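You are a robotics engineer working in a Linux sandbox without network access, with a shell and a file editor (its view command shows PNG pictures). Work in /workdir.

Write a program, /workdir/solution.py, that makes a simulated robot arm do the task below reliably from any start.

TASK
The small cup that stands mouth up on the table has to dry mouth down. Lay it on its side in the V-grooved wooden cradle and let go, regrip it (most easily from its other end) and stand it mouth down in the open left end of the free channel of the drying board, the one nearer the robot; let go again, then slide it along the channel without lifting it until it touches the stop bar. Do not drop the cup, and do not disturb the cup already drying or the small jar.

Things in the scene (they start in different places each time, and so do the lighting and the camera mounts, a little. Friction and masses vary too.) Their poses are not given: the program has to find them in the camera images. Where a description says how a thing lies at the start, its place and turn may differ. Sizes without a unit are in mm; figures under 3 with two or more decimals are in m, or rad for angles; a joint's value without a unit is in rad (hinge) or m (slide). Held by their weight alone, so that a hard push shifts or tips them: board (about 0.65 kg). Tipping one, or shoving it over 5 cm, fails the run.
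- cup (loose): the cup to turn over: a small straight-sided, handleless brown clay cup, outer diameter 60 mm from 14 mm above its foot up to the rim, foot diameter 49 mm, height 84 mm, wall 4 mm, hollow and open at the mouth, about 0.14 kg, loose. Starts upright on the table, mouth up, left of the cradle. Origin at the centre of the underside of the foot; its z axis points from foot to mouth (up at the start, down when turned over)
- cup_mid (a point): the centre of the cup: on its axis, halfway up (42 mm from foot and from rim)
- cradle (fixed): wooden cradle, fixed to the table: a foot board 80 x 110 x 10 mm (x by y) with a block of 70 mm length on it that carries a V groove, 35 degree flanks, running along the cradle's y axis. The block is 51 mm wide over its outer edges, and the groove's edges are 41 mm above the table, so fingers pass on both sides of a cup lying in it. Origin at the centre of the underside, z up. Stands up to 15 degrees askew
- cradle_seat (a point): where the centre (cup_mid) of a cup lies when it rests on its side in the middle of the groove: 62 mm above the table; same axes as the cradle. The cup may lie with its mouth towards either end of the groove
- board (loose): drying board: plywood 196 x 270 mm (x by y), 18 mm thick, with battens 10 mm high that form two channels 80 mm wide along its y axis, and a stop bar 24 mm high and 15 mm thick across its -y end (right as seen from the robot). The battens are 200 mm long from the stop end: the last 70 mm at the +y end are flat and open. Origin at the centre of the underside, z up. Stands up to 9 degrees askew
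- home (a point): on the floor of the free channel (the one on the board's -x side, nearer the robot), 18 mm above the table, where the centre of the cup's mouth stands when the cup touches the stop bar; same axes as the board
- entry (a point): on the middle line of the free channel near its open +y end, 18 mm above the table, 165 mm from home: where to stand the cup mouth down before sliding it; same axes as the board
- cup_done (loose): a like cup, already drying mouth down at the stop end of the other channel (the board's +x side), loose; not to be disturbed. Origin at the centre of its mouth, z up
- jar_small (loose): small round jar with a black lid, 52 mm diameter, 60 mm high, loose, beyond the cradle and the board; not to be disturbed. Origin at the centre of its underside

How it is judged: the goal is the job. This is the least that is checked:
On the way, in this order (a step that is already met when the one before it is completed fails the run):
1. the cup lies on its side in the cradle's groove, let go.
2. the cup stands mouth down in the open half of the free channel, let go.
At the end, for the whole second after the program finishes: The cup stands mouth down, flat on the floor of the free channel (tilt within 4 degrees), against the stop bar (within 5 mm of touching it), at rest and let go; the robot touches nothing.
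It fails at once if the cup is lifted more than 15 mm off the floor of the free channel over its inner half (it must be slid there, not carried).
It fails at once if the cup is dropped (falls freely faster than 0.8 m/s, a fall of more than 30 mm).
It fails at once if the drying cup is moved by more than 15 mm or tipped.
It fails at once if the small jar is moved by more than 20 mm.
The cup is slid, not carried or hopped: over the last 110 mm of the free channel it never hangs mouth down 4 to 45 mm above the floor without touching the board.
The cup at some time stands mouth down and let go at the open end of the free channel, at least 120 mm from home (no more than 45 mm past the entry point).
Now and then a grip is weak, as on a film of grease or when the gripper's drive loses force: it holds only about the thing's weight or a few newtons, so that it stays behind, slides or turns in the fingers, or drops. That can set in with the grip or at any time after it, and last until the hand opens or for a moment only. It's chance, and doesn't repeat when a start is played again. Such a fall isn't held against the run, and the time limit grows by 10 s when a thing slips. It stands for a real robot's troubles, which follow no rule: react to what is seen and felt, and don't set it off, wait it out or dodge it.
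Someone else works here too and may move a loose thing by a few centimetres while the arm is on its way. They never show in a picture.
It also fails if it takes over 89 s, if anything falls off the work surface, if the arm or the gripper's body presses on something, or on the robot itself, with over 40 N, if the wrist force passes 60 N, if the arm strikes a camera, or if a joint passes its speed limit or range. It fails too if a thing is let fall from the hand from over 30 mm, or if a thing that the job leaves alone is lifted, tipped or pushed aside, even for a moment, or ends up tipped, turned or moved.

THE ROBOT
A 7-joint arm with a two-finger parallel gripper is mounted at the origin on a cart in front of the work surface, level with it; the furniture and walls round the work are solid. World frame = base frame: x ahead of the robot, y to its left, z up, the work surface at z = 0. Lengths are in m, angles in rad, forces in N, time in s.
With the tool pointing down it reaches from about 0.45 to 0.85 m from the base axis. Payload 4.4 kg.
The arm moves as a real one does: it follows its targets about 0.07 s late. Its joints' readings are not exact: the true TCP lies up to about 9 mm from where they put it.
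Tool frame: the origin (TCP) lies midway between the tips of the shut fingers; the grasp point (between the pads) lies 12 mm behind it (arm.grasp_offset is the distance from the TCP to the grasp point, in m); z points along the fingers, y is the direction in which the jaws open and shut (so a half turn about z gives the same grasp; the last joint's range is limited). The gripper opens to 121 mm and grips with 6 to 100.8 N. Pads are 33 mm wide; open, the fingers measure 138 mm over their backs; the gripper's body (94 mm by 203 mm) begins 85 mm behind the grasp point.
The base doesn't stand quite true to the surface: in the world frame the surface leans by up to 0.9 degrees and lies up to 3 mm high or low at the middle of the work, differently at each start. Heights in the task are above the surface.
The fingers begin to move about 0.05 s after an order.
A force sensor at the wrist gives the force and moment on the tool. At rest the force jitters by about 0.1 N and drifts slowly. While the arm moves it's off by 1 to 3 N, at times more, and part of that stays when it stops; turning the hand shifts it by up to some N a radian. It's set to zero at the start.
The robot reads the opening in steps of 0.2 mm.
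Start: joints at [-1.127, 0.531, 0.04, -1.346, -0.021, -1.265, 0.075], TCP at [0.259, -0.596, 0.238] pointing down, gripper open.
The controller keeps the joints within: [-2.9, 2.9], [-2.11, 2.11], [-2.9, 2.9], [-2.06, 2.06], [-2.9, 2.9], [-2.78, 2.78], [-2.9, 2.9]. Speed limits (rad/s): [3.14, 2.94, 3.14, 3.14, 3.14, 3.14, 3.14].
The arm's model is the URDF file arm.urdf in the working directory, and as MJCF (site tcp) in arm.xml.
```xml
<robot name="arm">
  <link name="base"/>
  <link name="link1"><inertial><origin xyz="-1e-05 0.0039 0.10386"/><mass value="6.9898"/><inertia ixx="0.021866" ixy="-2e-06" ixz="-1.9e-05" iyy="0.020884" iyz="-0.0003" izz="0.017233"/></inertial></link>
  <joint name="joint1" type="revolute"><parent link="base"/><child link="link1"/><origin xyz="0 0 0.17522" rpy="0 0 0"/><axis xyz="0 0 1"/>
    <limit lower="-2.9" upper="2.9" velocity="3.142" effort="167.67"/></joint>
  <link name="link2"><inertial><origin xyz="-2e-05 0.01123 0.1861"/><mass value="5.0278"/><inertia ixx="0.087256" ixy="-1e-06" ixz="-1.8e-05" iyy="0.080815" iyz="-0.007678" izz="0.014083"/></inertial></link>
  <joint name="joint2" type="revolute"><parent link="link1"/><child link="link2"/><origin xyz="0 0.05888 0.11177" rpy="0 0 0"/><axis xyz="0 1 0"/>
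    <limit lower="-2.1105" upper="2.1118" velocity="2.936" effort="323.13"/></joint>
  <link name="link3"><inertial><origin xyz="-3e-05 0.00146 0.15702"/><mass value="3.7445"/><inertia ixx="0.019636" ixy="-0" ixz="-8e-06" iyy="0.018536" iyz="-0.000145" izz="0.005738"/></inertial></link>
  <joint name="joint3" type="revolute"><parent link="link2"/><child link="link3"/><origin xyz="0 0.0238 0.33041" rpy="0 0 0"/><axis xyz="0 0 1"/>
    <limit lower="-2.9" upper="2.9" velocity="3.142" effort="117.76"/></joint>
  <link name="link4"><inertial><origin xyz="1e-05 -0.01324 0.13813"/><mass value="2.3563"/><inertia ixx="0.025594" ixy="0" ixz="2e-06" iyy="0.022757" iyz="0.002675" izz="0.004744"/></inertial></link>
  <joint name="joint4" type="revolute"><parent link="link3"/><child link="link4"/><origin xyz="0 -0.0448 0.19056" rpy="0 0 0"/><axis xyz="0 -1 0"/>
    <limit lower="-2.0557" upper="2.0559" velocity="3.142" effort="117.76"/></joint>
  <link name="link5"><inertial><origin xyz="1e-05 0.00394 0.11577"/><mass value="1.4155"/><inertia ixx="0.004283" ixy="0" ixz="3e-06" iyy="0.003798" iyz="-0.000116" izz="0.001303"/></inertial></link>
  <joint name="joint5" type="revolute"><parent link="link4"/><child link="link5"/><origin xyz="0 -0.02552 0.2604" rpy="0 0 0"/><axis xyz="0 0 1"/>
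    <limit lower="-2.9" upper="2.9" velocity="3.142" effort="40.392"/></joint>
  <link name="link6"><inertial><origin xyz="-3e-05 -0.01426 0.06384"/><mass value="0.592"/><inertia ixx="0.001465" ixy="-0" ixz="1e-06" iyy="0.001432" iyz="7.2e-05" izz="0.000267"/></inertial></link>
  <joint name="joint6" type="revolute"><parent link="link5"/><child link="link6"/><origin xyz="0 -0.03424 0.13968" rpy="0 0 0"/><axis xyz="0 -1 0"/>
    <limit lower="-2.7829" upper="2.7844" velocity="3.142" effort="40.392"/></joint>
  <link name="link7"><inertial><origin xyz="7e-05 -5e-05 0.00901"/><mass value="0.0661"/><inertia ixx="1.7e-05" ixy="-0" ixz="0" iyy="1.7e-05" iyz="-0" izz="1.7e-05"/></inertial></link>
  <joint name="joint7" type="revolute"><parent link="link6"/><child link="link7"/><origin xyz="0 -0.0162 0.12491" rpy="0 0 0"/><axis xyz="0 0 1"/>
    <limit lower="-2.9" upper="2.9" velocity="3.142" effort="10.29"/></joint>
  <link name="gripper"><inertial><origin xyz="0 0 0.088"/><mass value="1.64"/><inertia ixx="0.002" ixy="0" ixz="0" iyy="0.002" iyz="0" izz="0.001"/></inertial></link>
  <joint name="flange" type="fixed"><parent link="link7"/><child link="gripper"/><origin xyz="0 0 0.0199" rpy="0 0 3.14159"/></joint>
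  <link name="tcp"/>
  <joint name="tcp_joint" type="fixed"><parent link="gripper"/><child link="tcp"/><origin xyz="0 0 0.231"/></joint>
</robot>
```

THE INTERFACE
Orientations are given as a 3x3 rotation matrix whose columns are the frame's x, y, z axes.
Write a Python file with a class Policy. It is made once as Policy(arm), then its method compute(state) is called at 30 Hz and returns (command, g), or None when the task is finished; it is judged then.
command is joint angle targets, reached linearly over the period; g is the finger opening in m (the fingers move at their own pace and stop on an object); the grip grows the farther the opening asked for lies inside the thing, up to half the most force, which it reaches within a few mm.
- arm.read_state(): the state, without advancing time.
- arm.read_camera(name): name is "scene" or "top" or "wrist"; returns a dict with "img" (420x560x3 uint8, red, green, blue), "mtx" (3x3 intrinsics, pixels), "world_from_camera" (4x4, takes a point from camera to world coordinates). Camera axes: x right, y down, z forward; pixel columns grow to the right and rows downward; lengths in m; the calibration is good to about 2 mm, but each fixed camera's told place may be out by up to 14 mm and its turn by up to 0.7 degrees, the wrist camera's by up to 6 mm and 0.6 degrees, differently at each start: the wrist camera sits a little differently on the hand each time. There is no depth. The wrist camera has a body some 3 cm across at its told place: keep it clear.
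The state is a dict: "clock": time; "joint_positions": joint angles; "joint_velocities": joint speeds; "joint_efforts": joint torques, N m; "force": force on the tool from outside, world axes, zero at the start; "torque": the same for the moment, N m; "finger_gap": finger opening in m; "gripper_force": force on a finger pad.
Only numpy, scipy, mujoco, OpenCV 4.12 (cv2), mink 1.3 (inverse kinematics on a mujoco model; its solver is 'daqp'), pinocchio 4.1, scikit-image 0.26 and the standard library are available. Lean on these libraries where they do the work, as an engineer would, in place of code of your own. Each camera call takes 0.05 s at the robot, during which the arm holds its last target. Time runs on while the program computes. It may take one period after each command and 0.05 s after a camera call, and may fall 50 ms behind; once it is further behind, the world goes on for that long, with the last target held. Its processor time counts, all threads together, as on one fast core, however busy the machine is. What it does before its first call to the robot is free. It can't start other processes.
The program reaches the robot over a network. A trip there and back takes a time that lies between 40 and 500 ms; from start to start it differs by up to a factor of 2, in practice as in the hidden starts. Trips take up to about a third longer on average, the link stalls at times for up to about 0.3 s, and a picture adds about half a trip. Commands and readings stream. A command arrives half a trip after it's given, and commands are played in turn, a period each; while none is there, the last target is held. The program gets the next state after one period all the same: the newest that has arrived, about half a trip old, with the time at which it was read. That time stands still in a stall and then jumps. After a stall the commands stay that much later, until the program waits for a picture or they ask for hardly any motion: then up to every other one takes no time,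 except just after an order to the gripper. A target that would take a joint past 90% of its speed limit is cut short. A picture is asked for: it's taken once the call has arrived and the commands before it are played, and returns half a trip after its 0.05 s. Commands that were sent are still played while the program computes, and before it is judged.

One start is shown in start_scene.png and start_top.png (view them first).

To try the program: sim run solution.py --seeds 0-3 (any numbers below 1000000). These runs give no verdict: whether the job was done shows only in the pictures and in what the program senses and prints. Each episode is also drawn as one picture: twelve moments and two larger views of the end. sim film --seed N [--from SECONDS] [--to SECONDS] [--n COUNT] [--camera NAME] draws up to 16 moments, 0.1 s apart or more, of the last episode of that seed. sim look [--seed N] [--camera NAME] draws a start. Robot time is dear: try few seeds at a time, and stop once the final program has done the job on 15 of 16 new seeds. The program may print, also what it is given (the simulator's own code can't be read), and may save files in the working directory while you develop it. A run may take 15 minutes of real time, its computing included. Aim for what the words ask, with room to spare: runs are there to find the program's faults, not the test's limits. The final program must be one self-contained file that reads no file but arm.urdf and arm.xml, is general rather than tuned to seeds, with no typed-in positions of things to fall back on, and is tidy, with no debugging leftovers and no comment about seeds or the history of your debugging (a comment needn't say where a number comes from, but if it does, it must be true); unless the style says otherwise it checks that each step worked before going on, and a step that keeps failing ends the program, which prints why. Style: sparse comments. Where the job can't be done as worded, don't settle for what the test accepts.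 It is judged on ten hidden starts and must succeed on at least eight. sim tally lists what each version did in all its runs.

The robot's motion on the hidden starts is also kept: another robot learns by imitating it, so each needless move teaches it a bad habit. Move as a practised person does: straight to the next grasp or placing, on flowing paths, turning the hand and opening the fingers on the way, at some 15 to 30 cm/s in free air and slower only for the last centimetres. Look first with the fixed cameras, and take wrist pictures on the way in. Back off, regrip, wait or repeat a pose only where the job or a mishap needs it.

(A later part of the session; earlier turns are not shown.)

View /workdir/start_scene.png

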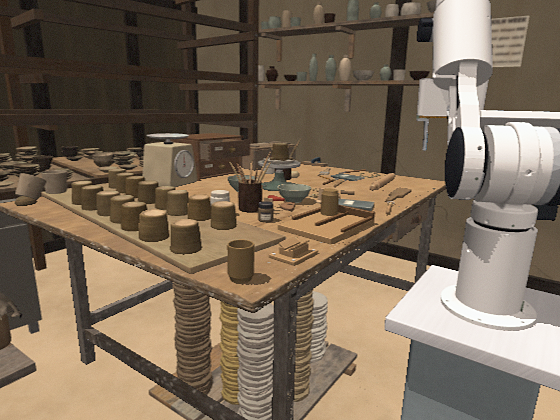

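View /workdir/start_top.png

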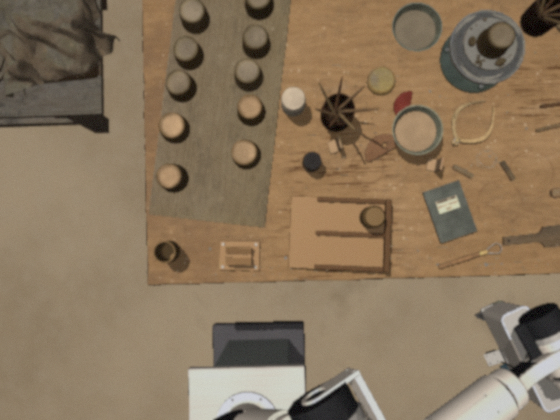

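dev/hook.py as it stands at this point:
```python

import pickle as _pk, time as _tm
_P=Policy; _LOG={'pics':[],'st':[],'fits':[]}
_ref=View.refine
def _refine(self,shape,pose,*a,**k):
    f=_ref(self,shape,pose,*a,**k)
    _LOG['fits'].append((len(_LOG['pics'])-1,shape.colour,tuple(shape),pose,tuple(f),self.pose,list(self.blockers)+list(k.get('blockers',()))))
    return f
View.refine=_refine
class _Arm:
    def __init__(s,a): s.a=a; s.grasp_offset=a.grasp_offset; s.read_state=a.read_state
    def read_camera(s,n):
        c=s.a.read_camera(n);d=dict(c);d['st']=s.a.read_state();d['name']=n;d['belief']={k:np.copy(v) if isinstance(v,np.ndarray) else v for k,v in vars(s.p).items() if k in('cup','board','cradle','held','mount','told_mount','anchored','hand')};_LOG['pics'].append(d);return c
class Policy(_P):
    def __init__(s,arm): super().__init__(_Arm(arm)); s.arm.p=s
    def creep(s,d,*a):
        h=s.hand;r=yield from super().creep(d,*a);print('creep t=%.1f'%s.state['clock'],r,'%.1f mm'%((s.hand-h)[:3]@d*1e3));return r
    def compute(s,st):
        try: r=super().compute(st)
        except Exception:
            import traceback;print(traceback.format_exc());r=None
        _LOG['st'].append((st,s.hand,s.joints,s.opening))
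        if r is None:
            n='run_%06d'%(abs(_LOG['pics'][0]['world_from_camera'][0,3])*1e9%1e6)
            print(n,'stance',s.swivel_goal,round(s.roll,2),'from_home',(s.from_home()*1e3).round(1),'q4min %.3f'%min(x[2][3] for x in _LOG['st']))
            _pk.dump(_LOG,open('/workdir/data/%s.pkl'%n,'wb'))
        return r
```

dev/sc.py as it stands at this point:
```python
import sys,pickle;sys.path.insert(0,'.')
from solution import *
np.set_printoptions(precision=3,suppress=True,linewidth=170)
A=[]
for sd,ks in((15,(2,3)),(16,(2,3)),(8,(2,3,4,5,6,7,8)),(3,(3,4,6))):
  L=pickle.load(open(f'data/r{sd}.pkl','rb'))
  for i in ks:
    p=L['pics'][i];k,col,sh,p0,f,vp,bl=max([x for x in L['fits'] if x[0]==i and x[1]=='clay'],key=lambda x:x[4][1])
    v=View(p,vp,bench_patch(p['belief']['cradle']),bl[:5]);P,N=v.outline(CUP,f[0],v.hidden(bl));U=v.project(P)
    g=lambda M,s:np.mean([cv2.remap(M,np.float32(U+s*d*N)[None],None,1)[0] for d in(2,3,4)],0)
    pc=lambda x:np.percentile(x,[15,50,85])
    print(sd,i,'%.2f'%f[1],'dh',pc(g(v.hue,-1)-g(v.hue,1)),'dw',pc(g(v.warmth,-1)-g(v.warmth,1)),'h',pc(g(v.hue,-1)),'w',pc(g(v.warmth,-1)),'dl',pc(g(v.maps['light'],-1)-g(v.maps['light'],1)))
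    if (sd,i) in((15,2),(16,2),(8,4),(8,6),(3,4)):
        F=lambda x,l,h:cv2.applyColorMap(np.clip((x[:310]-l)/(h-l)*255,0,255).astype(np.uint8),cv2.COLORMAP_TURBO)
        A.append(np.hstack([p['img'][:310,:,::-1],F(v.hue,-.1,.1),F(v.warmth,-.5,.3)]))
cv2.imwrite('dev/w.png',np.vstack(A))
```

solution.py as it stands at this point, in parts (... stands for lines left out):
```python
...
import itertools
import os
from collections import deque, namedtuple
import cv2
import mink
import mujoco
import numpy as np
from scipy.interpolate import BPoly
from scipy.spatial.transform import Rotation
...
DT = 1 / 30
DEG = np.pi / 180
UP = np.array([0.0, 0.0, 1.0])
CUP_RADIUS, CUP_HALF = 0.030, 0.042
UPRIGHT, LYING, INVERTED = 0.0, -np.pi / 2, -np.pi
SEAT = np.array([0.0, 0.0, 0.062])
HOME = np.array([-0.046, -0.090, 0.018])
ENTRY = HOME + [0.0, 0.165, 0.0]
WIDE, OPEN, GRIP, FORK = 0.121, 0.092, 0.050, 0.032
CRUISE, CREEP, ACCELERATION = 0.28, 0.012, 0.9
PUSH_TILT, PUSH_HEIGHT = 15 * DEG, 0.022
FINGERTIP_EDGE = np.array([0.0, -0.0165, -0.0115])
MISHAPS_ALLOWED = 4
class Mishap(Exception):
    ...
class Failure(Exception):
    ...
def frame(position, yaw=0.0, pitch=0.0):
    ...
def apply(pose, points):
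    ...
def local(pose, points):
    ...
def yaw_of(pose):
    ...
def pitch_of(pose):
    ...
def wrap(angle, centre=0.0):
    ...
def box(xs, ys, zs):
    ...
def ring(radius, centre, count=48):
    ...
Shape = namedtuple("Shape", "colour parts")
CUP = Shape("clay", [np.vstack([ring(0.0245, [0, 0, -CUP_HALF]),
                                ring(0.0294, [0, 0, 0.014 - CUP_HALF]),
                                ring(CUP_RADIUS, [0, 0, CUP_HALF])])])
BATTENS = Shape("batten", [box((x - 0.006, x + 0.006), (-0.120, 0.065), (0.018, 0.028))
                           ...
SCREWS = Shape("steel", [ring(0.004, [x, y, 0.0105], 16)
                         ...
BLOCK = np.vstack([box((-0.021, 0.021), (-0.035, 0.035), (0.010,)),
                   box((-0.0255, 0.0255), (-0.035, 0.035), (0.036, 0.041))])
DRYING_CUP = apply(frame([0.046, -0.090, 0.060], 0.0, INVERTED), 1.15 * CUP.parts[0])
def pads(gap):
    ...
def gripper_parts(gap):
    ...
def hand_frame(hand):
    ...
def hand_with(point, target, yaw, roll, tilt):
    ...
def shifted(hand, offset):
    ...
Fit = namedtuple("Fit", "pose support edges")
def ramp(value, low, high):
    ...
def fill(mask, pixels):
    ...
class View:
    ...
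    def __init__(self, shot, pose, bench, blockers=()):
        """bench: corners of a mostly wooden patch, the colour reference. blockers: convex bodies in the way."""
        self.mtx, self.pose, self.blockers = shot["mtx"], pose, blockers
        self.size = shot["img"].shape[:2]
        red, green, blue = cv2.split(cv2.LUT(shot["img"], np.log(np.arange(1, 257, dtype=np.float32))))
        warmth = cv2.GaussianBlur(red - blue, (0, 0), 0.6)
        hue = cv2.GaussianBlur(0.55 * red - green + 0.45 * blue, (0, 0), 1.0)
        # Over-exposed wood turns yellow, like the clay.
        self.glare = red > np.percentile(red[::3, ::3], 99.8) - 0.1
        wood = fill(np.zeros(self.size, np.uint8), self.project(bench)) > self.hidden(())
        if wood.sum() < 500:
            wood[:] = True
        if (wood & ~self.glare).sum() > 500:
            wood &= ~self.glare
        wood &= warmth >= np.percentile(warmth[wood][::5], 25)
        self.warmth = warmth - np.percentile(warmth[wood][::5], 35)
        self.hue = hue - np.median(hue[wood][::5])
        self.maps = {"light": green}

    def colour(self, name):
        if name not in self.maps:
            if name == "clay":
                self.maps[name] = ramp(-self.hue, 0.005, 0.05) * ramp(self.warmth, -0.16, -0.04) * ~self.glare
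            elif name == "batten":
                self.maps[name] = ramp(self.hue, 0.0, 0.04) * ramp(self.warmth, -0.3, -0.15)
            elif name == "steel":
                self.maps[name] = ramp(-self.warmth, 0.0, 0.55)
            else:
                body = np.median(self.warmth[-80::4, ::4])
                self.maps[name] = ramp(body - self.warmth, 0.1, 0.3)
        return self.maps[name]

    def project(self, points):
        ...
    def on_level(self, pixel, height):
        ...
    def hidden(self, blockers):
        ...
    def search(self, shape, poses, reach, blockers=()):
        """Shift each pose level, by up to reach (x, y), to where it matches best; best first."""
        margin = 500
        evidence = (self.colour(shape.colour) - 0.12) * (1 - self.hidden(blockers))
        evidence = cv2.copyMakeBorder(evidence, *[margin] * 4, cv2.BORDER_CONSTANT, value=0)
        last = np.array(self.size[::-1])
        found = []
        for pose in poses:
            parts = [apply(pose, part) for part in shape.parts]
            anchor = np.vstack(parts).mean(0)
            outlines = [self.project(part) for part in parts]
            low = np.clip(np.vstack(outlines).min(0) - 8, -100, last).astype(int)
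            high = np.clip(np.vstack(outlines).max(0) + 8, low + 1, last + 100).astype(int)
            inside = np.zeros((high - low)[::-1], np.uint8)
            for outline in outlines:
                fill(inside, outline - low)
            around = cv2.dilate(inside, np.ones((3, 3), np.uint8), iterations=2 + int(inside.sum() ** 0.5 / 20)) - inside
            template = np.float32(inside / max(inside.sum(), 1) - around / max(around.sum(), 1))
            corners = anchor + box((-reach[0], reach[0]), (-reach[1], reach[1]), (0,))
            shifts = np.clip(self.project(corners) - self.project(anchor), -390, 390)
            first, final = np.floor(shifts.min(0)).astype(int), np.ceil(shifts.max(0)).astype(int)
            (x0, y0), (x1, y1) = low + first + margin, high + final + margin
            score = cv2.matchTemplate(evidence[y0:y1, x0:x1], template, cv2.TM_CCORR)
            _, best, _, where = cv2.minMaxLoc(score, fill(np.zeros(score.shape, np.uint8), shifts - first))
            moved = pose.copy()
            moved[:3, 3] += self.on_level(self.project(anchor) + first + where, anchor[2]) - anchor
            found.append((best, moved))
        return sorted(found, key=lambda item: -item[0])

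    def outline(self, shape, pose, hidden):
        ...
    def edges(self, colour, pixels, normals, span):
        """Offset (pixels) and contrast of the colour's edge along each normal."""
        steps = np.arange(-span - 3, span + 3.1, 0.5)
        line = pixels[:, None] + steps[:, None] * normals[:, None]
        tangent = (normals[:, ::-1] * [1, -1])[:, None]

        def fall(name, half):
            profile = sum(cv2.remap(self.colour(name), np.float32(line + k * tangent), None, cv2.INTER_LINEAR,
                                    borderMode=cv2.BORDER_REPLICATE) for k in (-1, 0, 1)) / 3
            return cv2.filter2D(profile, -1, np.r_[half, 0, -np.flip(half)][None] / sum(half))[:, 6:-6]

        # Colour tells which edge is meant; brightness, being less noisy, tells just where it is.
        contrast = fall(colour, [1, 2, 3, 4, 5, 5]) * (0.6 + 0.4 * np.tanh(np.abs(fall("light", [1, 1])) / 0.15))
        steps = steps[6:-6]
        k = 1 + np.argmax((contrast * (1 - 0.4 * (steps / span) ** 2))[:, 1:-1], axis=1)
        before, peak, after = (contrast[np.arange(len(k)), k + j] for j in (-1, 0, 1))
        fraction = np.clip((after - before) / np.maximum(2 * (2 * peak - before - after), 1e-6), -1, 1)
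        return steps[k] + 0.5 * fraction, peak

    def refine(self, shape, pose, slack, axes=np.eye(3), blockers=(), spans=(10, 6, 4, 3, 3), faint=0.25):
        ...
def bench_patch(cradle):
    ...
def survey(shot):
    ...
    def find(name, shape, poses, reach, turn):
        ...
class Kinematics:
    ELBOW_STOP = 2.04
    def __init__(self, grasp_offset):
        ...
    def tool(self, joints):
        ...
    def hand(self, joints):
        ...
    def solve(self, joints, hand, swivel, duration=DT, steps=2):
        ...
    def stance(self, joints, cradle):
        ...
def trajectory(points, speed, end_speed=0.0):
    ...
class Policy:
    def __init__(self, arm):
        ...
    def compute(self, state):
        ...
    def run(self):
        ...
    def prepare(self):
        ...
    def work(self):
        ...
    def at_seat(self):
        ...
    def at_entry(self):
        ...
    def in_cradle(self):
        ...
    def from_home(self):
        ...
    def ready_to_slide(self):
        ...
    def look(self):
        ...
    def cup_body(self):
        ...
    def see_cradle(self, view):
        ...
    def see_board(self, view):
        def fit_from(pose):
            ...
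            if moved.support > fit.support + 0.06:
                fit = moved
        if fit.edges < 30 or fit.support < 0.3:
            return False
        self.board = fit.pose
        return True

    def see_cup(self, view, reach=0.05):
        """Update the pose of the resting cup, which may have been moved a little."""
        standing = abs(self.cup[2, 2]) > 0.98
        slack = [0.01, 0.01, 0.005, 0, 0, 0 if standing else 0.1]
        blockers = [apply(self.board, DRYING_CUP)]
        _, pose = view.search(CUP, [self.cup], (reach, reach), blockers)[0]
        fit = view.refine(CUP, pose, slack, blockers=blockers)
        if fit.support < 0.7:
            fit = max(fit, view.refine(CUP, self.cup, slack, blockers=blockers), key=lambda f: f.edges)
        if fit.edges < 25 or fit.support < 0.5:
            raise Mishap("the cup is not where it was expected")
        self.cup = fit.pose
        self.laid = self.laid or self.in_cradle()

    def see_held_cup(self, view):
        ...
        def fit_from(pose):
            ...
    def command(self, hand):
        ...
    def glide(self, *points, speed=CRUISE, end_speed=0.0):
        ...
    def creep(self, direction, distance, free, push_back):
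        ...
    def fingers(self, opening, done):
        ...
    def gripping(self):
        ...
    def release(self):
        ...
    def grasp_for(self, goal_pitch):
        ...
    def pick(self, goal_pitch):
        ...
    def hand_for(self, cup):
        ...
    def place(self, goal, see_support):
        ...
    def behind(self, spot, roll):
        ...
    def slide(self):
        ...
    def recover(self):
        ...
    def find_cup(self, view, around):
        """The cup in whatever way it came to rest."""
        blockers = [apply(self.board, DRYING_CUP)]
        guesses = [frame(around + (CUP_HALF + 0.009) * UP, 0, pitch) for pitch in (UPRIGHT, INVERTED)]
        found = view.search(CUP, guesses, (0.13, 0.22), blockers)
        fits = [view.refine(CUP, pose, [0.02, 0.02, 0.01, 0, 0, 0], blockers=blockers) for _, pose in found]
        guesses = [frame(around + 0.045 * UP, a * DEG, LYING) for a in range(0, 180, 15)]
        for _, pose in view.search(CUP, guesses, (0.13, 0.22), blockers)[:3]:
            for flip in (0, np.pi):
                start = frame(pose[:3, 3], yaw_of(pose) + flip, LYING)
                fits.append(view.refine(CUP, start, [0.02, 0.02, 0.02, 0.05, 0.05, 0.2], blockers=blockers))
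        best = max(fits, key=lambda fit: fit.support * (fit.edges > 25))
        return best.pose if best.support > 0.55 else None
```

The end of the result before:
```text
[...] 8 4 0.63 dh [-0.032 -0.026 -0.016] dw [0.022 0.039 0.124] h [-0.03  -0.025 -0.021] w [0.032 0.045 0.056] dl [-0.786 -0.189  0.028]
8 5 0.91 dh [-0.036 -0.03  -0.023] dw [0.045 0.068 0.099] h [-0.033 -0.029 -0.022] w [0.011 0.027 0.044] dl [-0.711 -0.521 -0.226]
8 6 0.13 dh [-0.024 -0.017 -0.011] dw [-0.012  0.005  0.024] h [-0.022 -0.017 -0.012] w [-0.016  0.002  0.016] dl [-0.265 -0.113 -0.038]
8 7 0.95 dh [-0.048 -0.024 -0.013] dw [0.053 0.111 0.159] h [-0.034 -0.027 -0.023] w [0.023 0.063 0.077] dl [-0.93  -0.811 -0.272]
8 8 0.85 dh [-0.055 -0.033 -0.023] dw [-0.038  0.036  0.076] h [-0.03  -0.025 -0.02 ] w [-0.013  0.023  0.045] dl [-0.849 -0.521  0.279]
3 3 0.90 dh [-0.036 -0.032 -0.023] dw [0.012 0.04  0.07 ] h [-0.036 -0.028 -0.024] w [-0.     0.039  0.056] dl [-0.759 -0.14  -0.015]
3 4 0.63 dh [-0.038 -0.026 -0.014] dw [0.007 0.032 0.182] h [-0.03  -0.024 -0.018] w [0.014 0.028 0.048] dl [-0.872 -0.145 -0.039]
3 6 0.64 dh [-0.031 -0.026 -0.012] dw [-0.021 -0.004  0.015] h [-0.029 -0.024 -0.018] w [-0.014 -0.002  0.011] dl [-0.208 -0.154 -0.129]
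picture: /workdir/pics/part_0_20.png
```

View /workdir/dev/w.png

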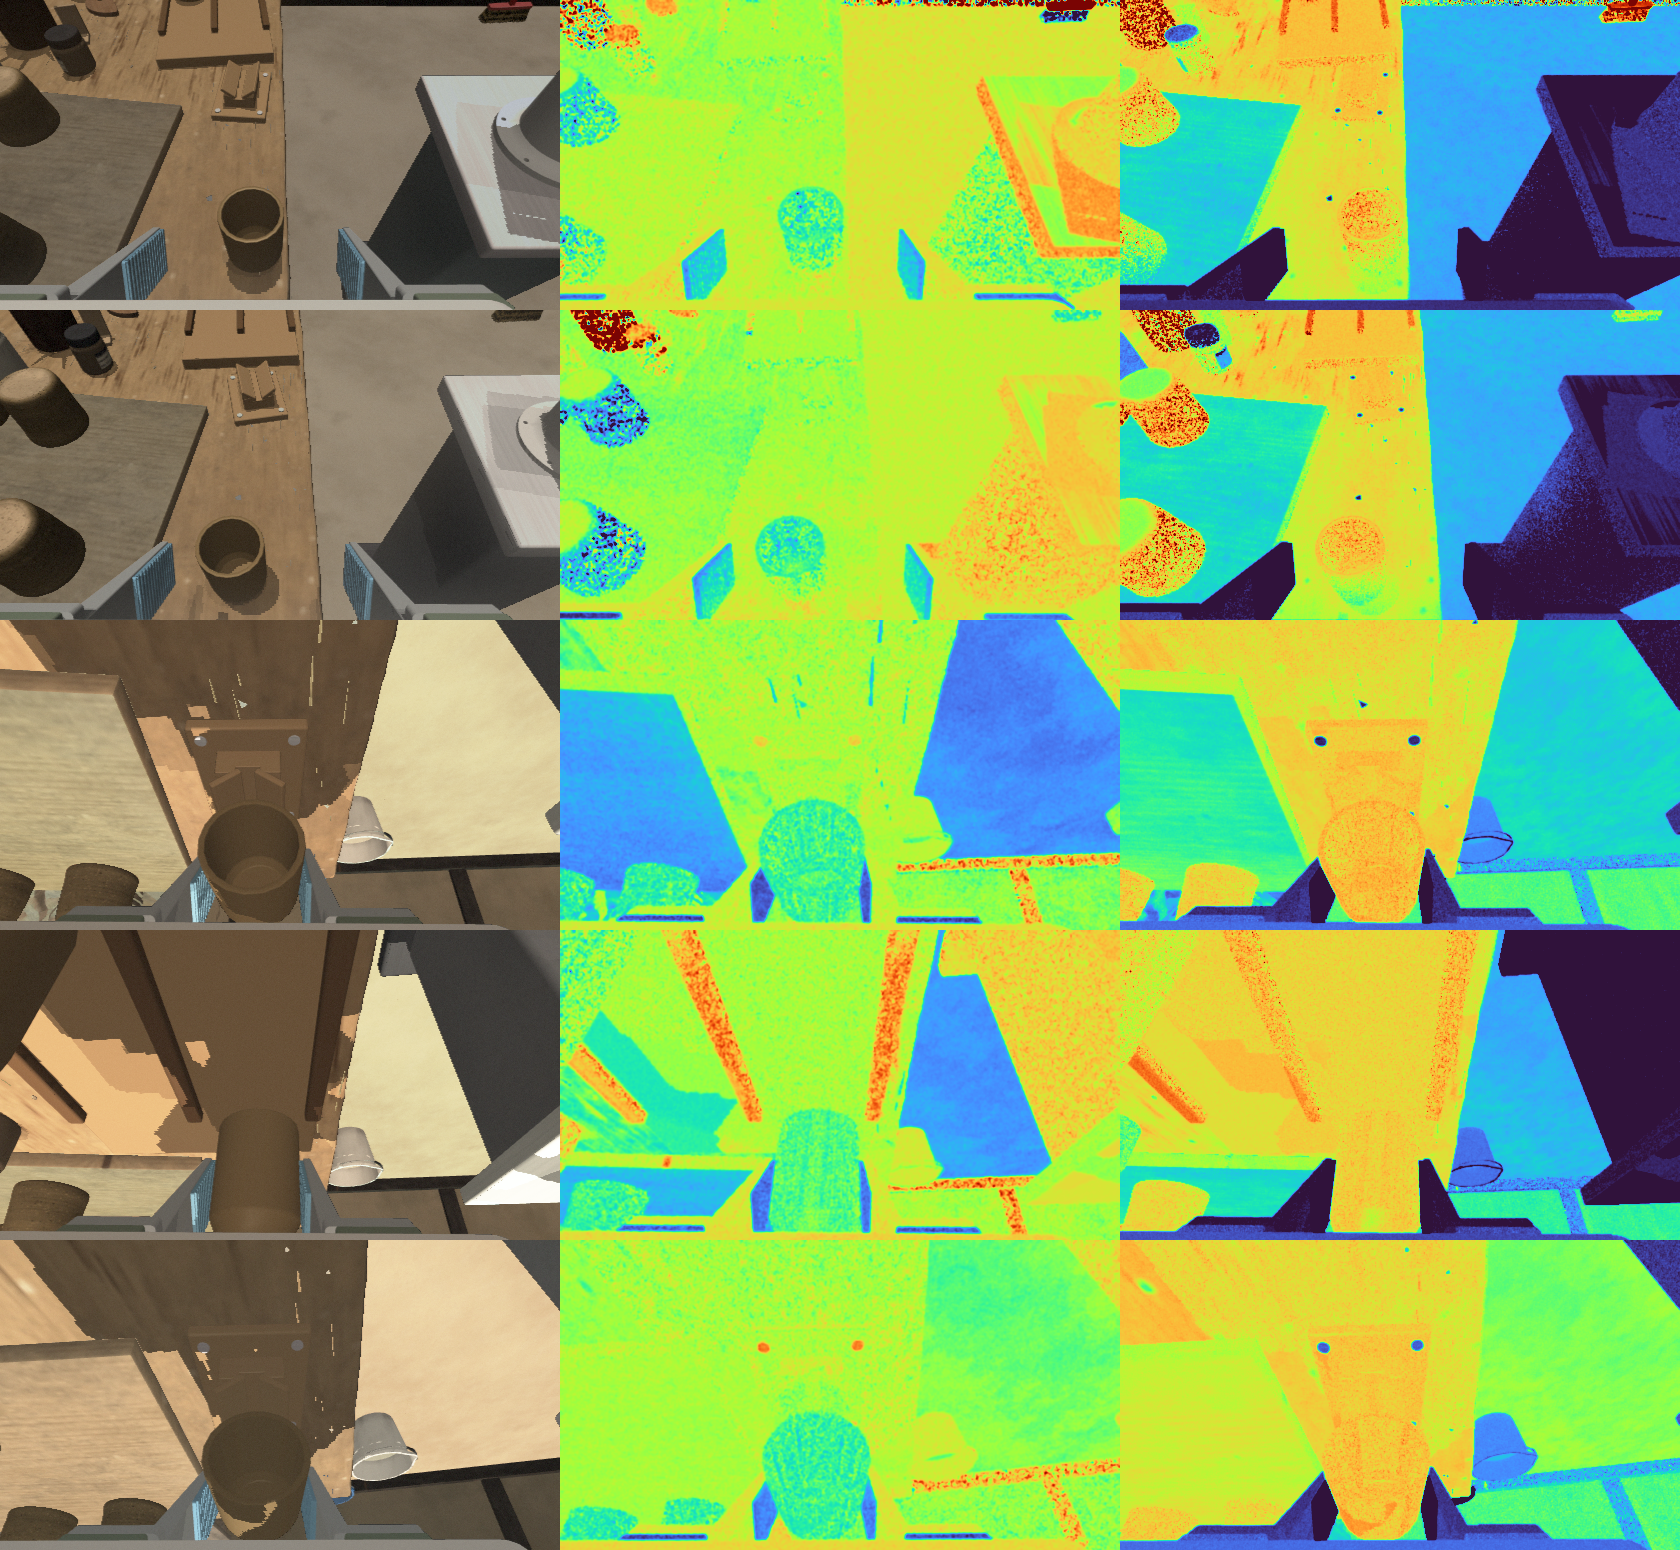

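```bash
cd /workdir; python - <<'E'
s=open('solution.py').read()
def rep(a,b):
    global s
    assert a in s,a
    s=s.replace(a,b)
rep("0.55 * red - green + 0.45 * blue","0.59 * red - green + 0.41 * blue")
rep('''self.maps[name] = ramp(-self.hue, 0.005, 0.05) * ramp(self.warmth, -0.16, -0.04) * ~self.glare''',
'''self.maps[name] = ramp(-self.hue * ~self.glare, -0.012, 0.032) * ramp(self.warmth, -0.2, -0.06)''')
rep("ramp(self.hue, 0.0, 0.04) * ramp(self.warmth, -0.3, -0.15)","ramp(self.hue, -0.005, 0.045) * ramp(self.warmth, -0.3, -0.15)")
rep('''        self.maps = {"light": green}''','''        self.wood = wood
        self.maps = {"light": green}''')
rep('''        evidence = (self.colour(shape.colour) - 0.12) * (1 - self.hidden(blockers))''','''        colour = self.colour(shape.colour)
        evidence = (colour - np.median(colour[self.wood][::5])) * (1 - self.hidden(blockers))''')
rep('''        contrast = fall(colour, [1, 2, 3, 4, 5, 5]) * (0.6 + 0.4 * np.tanh(np.abs(fall("light", [1, 1])) / 0.15))''',
'''        crisp = np.tanh(np.abs(fall("light", [1, 1])) / 0.12)
        contrast = fall(colour, [1, 2, 3, 4, 5, 5]) * (0.6 + 0.4 * crisp) + 0.15 * crisp''')
rep('''        best = max(fits, key=lambda fit: fit.support * (fit.edges > 25))
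        return best.pose if best.support > 0.55 else None''','''        fits = [fit for fit in fits if self.is_the_cup(fit)]
        return max(fits, key=lambda fit: fit.support).pose if fits else None''')
rep('''        if fit.edges < 25 or fit.support < 0.5:''','''        if not self.is_the_cup(fit):''')
rep('''    def see_cup(self''','''    def is_the_cup(self, fit):
        from_drying_cup = np.linalg.norm(local(self.board, fit.pose[:3, 3])[:2] - HOME[:2] * [-1, 1])
        return fit.edges > 25 and fit.support > 0.5 and from_drying_cup > 0.055

    def see_cup(self''')
open('solution.py','w').write(s)
s=open('dev/hook.py').read()
rep("    def compute(s,st):","""    def dump(s):
        n='run_%06d'%(abs(_LOG['pics'][0]['world_from_camera'][0,3])*1e9%1e6)
        _pk.dump(_LOG,open('/workdir/data/%s.pkl'%n,'wb'));return n
    def recover(s):
        print(s.dump());yield from super().recover();s.dump();print('recovered',(s.cup[:3,3]*1e3).round(),s.cup[:3,2].round(2))
    def compute(s,st):""")
open('dev/hook.py','w').write(s)
E
cat > dev/replay.py <<'E'
import sys,pickle,glob,time;sys.path.insert(0,'.')
from solution import *
np.set_printoptions(precision=1,suppress=True,linewidth=170,floatmode='fixed')
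F=[];S=[];r0=View.refine;s0=View.search
def r(s,sh,*a,**k): f=r0(s,sh,*a,**k);F.append(f);return f
def se(s,*a,**k): f=s0(s,*a,**k);S.append((f[0][0],s,a));return f
View.refine=r;View.search=se
if sys.argv[1]=='top':
    for fn in sorted(glob.glob('data/s*.pkl')+glob.glob('data/r[0-9][0-9][0-9]*.pkl')):
        d=pickle.load(open(fn,'rb'));S.clear();b,c,u=survey(d['top'] if 'top' in d else d['pics'][0]);v=S[2][1]
        print(fn,['%.2f'%x[0] for x in S],'2nd %.2f'%s0(v,*S[2][2],[apply(u,CUP.parts[0]*[2.2,2.2,1])])[0][0],u[:2,3]*1e3)
    sys.exit()
class A:
    grasp_offset=.0115
    def read_camera(s,n): return s.p
    def read_state(s): return s.p['st']
for sd in sys.argv[1:]:
    L=pickle.load(open(f'data/r{sd}.pkl','rb'))
    for i,p in list(enumerate(L['pics']))[2:12]:
        a=A();a.p=p;P=Policy(a);vars(P).update(p['belief']);v=P.look();cols={x[1] for x in L['fits'] if x[0]==i};o=f'{sd} {i}';t=time.process_time()
        def rep(n,pose):
            global o
            f=min(F,key=lambda f:np.abs(f.pose-pose).max());o+=f' | {n} {pose[:3,3]*1e3} {(pitch_of(pose) if n[0] in "Chf" else yaw_of(pose))/DEG:.1f} {f.support:.2f} {f.edges} n{len(F)}'+(' '+str(np.array([f.support for f in F])*10) if n=='find' else '');F.clear()
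        F.clear()
        if P.held is not None: P.see_held_cup(v);rep('held',P.cup)
        elif P.hand[2]>.18: c=P.find_cup(v,P.hand[:3]-[0,.08,.2]);rep('find',np.eye(4) if c is None else c)
        else:
            try: P.see_cup(v,.075 if P.hand[2]>.1 else .05);rep('Cup',P.cup)
            except Mishap: rep('Cup FAIL',P.cup)
        if 'steel' in cols: rep('steel%d'%P.see_cradle(v),P.cradle)
        if 'batten' in cols: rep('board%d'%P.see_board(v),P.board)
        print(o,'%.0fms'%((time.process_time()-t)*1e3))
E
python dev/replay.py top | paste - -; python dev/replay.py 3 8 15 16
```

View /workdir/pics/part_0_20.png

```text
data/s0.pkl ['0.33', '0.31', '0.39'] 2nd 0.04 [449.0 160.9]	data/s1.pkl ['0.35', '0.29', '0.48'] 2nd 0.05 [458.3 137.5]
data/s10.pkl ['0.30', '0.28', '0.34'] 2nd 0.07 [460.4  59.1]	data/s11.pkl ['0.34', '0.32', '0.52'] 2nd 0.08 [442.5  98.4]
data/s12.pkl ['0.35', '0.32', '0.44'] 2nd 0.07 [476.0 201.8]	data/s13.pkl ['0.26', '0.27', '0.34'] 2nd 0.06 [479.3 148.5]
data/s14.pkl ['0.34', '0.31', '0.40'] 2nd 0.05 [431.5 200.0]	data/s15.pkl ['0.22', '0.31', '0.36'] 2nd 0.09 [416.8 170.7]
data/s16.pkl ['0.32', '0.25', '0.50'] 2nd 0.11 [440.9 187.2]	data/s17.pkl ['0.30', '0.28', '0.38'] 2nd 0.10 [410.6 177.7]
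data/s18.pkl ['0.32', '0.29', '0.36'] 2nd 0.05 [475.2 221.0]	data/s19.pkl ['0.28', '0.27', '0.33'] 2nd 0.06 [480.2 127.6]
data/s2.pkl ['0.31', '0.27', '0.42'] 2nd 0.05 [462.5 171.0]	data/s20.pkl ['0.20', '0.29', '0.44'] 2nd 0.08 [490.9 174.9]
data/s21.pkl ['0.29', '0.27', '0.39'] 2nd 0.07 [440.5 187.2]	data/s22.pkl ['0.38', '0.40', '0.46'] 2nd 0.09 [434.4 214.9]
data/s23.pkl ['0.34', '0.31', '0.38'] 2nd 0.06 [470.0 216.1]	data/s3.pkl ['0.28', '0.25', '0.33'] 2nd 0.06 [478.8 200.9]
data/s4.pkl ['0.39', '0.33', '0.47'] 2nd 0.09 [488.2 169.2]	data/s5.pkl ['0.30', '0.34', '0.42'] 2nd 0.10 [473.5 124.1]
data/s6.pkl ['0.27', '0.31', '0.35'] 2nd 0.09 [486.8  99.0]	data/s7.pkl ['0.31', '0.25', '0.42'] 2nd 0.07 [480.8 199.9]
data/s8.pkl ['0.30', '0.39', '0.33'] 2nd 0.08 [480.8 140.7]	data/s9.pkl ['0.34', '0.29', '0.41'] 2nd 0.08 [476.4 174.9]
3 2 | Cup [466.7 242.0  39.4] 0.0 0.90 72 n1 | steel1 [466.2   7.2  -2.7] -9.8 0.86 19 n1 47ms
3 3 | Cup [466.5 241.2  39.1] 0.0 0.87 122 n1 10ms
3 4 | held [464.6   3.8  89.1] -89.7 0.85 85 n1 | steel1 [468.3  -1.6   0.2] -9.1 1.00 34 n1 13ms
3 5 | Cup [464.7   0.2  57.8] -90.0 0.99 80 n1 | board1 [ 567.8 -291.1   -6.2] 0.6 0.68 74 n2 27ms
3 6 | held [ 520.0 -218.6   81.7] -179.9 1.00 55 n1 | board1 [ 569.9 -290.2    2.2] 0.6 0.61 94 n1 28ms
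3 7 | Cup [ 521.6 -216.4   58.7] -180.0 0.98 163 n1 | board1 [ 569.9 -284.9    0.4] 0.4 0.65 73 n2 30ms
3 8 | Cup FAIL [ 521.7 -216.9   55.4] -180.0 0.00 0 n2 12ms
3 9 | find [ 526.8 -373.7   54.3] -180.0 0.89 79 n8 [7.6 8.9 6.6 4.4 6.5 4.8 6.8 5.5] 47ms
3 10 | find [ 526.8 -374.5   53.6] -180.0 0.84 73 n8 [3.4 8.4 6.0 5.0 6.0 4.6 4.6 4.6] 47ms
3 11 | Cup [ 524.1 -374.9   59.7] -180.0 1.00 170 n1 | board1 [ 570.3 -284.6    1.7] 0.4 0.65 48 n1 23ms
8 2 | Cup [488.5 166.2  42.0] 0.0 1.00 97 n1 | steel1 [469.0  34.3  -1.4] -3.6 1.00 23 n1 15ms
8 3 | Cup [488.8 165.0  41.4] 0.0 0.97 129 n1 11ms
8 4 | held [468.0  33.5  89.1] -89.9 0.96 85 n1 | steel1 [472.9  30.1   4.3] -3.3 1.00 32 n1 13ms
8 5 | Cup [469.6  30.1  62.1] -90.0 0.99 81 n2 | board1 [ 499.3 -233.4   -5.8] -4.2 0.81 95 n1 23ms
8 6 | held [ 456.7 -166.2   82.7] -180.0 0.91 51 n1 | board1 [ 501.5 -249.2    4.0] -4.1 0.55 84 n1 29ms
8 7 | Cup [ 460.2 -171.1   63.0] -180.0 0.97 162 n1 | board1 [ 502.1 -231.0    0.5] -4.0 0.76 92 n2 29ms
8 8 | Cup [ 449.6 -319.8   63.0] -180.0 0.93 142 n1 | board1 [ 502.1 -233.1    2.5] -3.7 0.83 58 n1 22ms
15 2 | Cup [418.1 168.3  41.0] 0.0 0.90 98 n1 10ms
15 3 | find [420.0 169.2  59.3] -180.0 0.97 87 n8 [8.9 9.7 3.7 3.1 3.4 2.7 3.3 2.5] 47ms
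15 4 | find [434.5 -82.3   5.7] -89.5 0.51 40 n8 [0.0 0.0 4.6 5.1 0.0 0.0 0.0 0.0] 44ms
15 5 | find [ 485.4 -393.6   48.3] -89.3 0.52 31 n8 [2.5 2.3 3.5 4.6 4.5 3.0 5.2 4.7] 48ms
16 2 | Cup [469.3 202.5  41.7] 0.0 0.72 81 n1 10ms
16 3 | find [470.2 202.9  41.0] 0.0 1.00 88 n8 [10.0 10.0  2.5  3.7  3.5  3.7  2.6  3.9] 48ms
16 4 | find [0.0 0.0 0.0] 0.0 0.00 0 n8 [0.0 0.8 0.0 0.0 0.0 0.4 0.0 0.0] 44ms
16 5 | find [0.0 0.0 0.0] 0.0 0.88 44 n8 [1.3 8.8 3.4 5.4 3.5 5.2 6.1 7.3] 46ms
16 6 | find [0.0 0.0 0.0] 0.0 0.10 6 n8 [3.2 1.0 3.3 5.0 3.1 4.7 2.2 3.9] 45ms
16 7 | Cup FAIL [ 553.0 -394.8   48.2] 0.0 0.87 46 n1 9ms
16 8 | find [0.0 0.0 0.0] 0.0 1.00 50 n8 [10.0 10.0  4.5  6.0  5.7  6.0  5.4  6.2] 44ms
16 9 | find [0.0 0.0 0.0] 0.0 1.00 51 n8 [10.0 10.0  5.7  5.7  5.3  5.9  5.2  5.9] 44ms
16 10 | Cup FAIL [ 552.2 -394.1   49.4] 0.0 0.89 47 n2 13ms
16 11 | find [0.0 0.0 0.0] 0.0 0.98 49 n8 [9.8 9.8 5.3 6.1 2.5 3.1 5.5 6.3] 45ms
```

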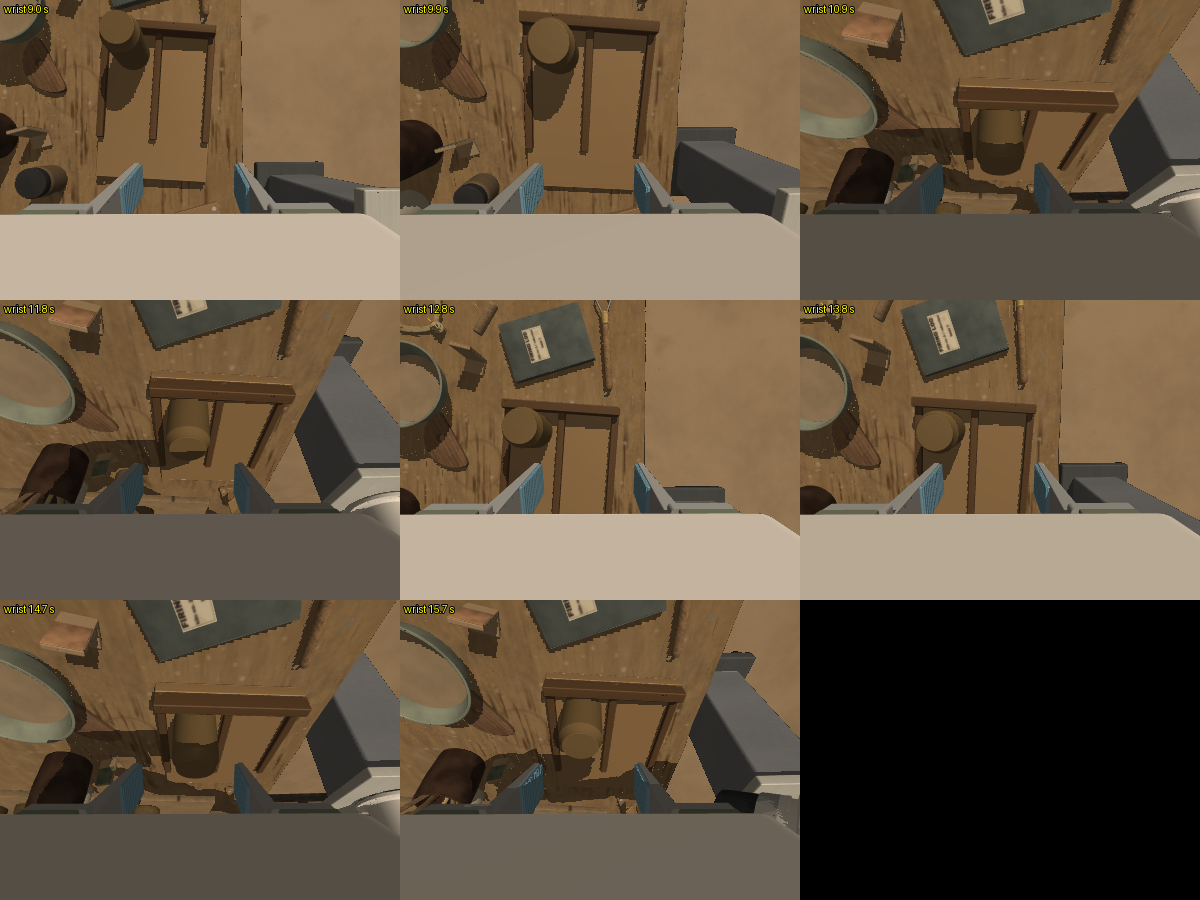

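```bash
cd /workdir; cat > dev/q.py <<'E'
import sys,pickle;sys.path.insert(0,'.')
from solution import *
np.set_printoptions(precision=2,suppress=True,linewidth=170)
K=Kinematics(.0115);q=np.array([0,.6,0,-1.5,.5,-1.4,.6])
for sw in(-1,-.6,-.3,0):
  for h in([.58,-.48,.14,0,0,-.785],[.58,-.48,.18,0,0,-.7],[.49,-.26,.09,-.07,0,-.785],[.49,-.27,.09,.15,0,-.785],[.45,-.1,.09,.26,0,-.785],[.49,.3,.13,0,0,.785]):
    print(sw,h,K.solve(q,np.array(h),sw,10,60))
for s in(16,8,3):
    L=pickle.load(open(f'data/r{s}.pkl','rb'));Q=np.array([x[2] for x in L['st']]);i=Q[:,5].argmin();print(s,Q[i],L['st'][i][1])
E
python dev/q.py; sim film --seed 20 --from 15.0 --to 15.7 --n 6 --camera top
cat > dev/bev.py <<'E'
import sys,pickle;sys.path.insert(0,'.')
from solution import *
V=[]
for sd in(3,8):
    L=pickle.load(open(f'data/r{sd}.pkl','rb'))
    for i in(5,6,7):
        k,col,sh,p0,f,vp,bl=[x for x in L['fits'] if x[0]==i and x[1]=='batten'][0];p=L['pics'][i]
        V.append((View(p,vp,bench_patch(p['belief']['cradle']),bl[:5]),p0,bl[5:]))
for w in(.0055,.006):
 for b in(0,.0006,.0012,.002):
  S=Shape('batten',[np.vstack([box((x-w+b,x+w-b),(-.12,.065-b),(.018,.028)),box((x-w,x+w),(-.12,.065),(.018+b,.028-b))]) for x in(-.092,0,.092)]+BATTENS.parts[3:])
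  F=[v.refine(S,p,[.01,.01,.005,.004,.004,.02],blockers=bl) for v,p,bl in V]
  print(w,b,*['%.2f %.1f %.1f |'%(f.support,*f.pose[1:3,3]*1e3) for f in F])
E
python dev/bev.py
```

```text
-1 [0.58, -0.48, 0.14, 0, 0, -0.785] [-0.89  1.47 -1.35 -0.11  1.87 -2.25  0.78]
-1 [0.58, -0.48, 0.18, 0, 0, -0.7] [-1.13  1.54 -1.05  0.59  1.87 -2.2   1.31]
-1 [0.49, -0.26, 0.09, -0.07, 0, -0.785] [-0.4   1.26 -1.   -1.19  1.22 -1.96  0.24]
-1 [0.49, -0.27, 0.09, 0.15, 0, -0.785] [-0.4   1.31 -1.   -1.04  1.14 -2.02  0.15]
-1 [0.45, -0.1, 0.09, 0.26, 0, -0.785] [-0.08  1.2  -1.   -1.44  1.09 -1.88  0.02]
-1 [0.49, 0.3, 0.13, 0, 0, 0.785] [ 1.25  1.28 -1.   -1.11  0.29 -1.54  2.04]
-0.6 [0.58, -0.48, 0.14, 0, 0, -0.785] [-0.91  1.31  0.78 -0.1  -0.15 -2.25  0.97]
-0.6 [0.58, -0.48, 0.18, 0, 0, -0.7] [-0.86  1.37 -0.89 -0.13  1.36 -2.2   0.81]
-0.6 [0.49, -0.26, 0.09, -0.07, 0, -0.785] [-0.51  1.07 -0.6  -1.24  0.94 -1.74  0.38]
-0.6 [0.49, -0.27, 0.09, 0.15, 0, -0.785] [-0.49  1.13 -0.6  -1.09  0.85 -1.84  0.3 ]
-0.6 [0.45, -0.1, 0.09, 0.26, 0, -0.785] [-0.22  0.98 -0.6  -1.49  0.85 -1.64  0.21]
-0.6 [0.49, 0.3, 0.13, 0, 0, 0.785] [ 1.16  1.09 -0.6  -1.19 -0.05 -1.51  2.28]
-0.3 [0.58, -0.48, 0.14, 0, 0, -0.785] [-0.91  1.31  0.82 -0.09 -0.18 -2.26  0.98]
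-0.3 [0.58, -0.48, 0.18, 0, 0, -0.7] [-0.93  1.49 -0.59  0.25  1.26 -2.31  1.1 ]
-0.3 [0.49, -0.26, 0.09, -0.07, 0, -0.785] [-0.63  0.96 -0.3  -1.3   0.74 -1.6   0.5 ]
-0.3 [0.49, -0.27, 0.09, 0.15, 0, -0.785] [-0.6   1.03 -0.3  -1.15  0.65 -1.72  0.42]
-0.3 [0.45, -0.1, 0.09, 0.26, 0, -0.785] [-0.37  0.86 -0.3  -1.55  0.68 -1.51  0.36]
-0.3 [0.49, 0.3, 0.13, 0, 0, 0.785] [ 1.04  0.98 -0.3  -1.25 -0.27 -1.53  2.46]
0 [0.58, -0.48, 0.14, 0, 0, -0.785] [-0.91  1.31  0.85 -0.09 -0.21 -2.27  0.98]
0 [0.58, -0.48, 0.18, 0, 0, -0.7] [-0.91  1.16  0.33 -0.39  0.21 -2.06  0.91]
0 [0.49, -0.26, 0.09, -0.07, 0, -0.785] [-0.79  0.88 -0.   -1.36  0.56 -1.49  0.63]
0 [0.49, -0.27, 0.09, 0.15, 0, -0.785] [-0.74  0.95 -0.   -1.21  0.46 -1.63  0.55]
0 [0.45, -0.1, 0.09, 0.26, 0, -0.785] [-0.54  0.78 -0.   -1.61  0.52 -1.4   0.5 ]
0 [0.49, 0.3, 0.13, 0, 0, 0.785] [ 0.89  0.9  -0.   -1.31 -0.46 -1.59  2.62]
16 [-0.83  1.43 -1.   -0.21  1.49 -2.23  0.75] [ 0.55 -0.45  0.15  0.    0.   -0.79]
8 [-0.4   0.97 -0.6  -1.51  0.95 -1.61  0.31] [ 0.46 -0.17  0.09 -0.07  0.   -0.79]
3 [-0.43  1.08 -0.6  -1.21  0.95 -1.75  0.41] [ 0.52 -0.22  0.09  0.01  0.   -0.79]
picture: /workdir/pics/part_1_20.png
0.0055 0 0.75 -291.0 -6.0 | 0.82 -289.4 2.0 | 0.71 -284.8 0.8 | 0.81 -232.6 -5.1 | 0.74 -248.8 4.7 | 0.75 -251.9 1.6 |
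0.0055 0.0006 0.77 -290.2 -5.7 | 0.92 -289.3 2.3 | 0.72 -284.7 0.8 | 0.81 -231.6 -4.5 | 0.80 -247.8 5.0 | 0.76 -250.9 2.1 |
0.0055 0.0012 0.82 -289.5 -5.6 | 0.80 -289.0 2.3 | 0.77 -284.6 1.0 | 0.82 -230.7 -4.1 | 0.82 -248.6 5.2 | 0.72 -249.4 2.6 |
0.0055 0.002 0.75 -288.8 -5.2 | 0.65 -288.7 2.4 | 0.73 -284.6 0.4 | 0.82 -237.4 -2.9 | 0.66 -242.8 5.3 | 0.74 -247.0 3.3 |
0.006 0 0.68 -291.1 -6.2 | 0.61 -290.2 2.2 | 0.65 -284.9 0.4 | 0.81 -233.4 -5.8 | 0.55 -249.2 4.0 | 0.62 -249.0 0.5 |
0.006 0.0006 0.72 -290.6 -6.1 | 0.75 -289.9 2.4 | 0.67 -284.8 0.6 | 0.78 -240.5 -4.6 | 0.61 -249.4 4.7 | 0.64 -250.4 1.1 |
0.006 0.0012 0.75 -290.3 -5.8 | 0.90 -289.5 2.3 | 0.73 -284.7 0.9 | 0.81 -231.5 -4.9 | 0.76 -248.7 5.0 | 0.68 -247.6 1.6 |
0.006 0.002 0.73 -288.7 -5.5 | 0.83 -289.0 2.1 | 0.71 -284.6 1.0 | 0.80 -230.2 -4.1 | 0.79 -249.1 5.2 | 0.74 -250.1 2.2 |
```

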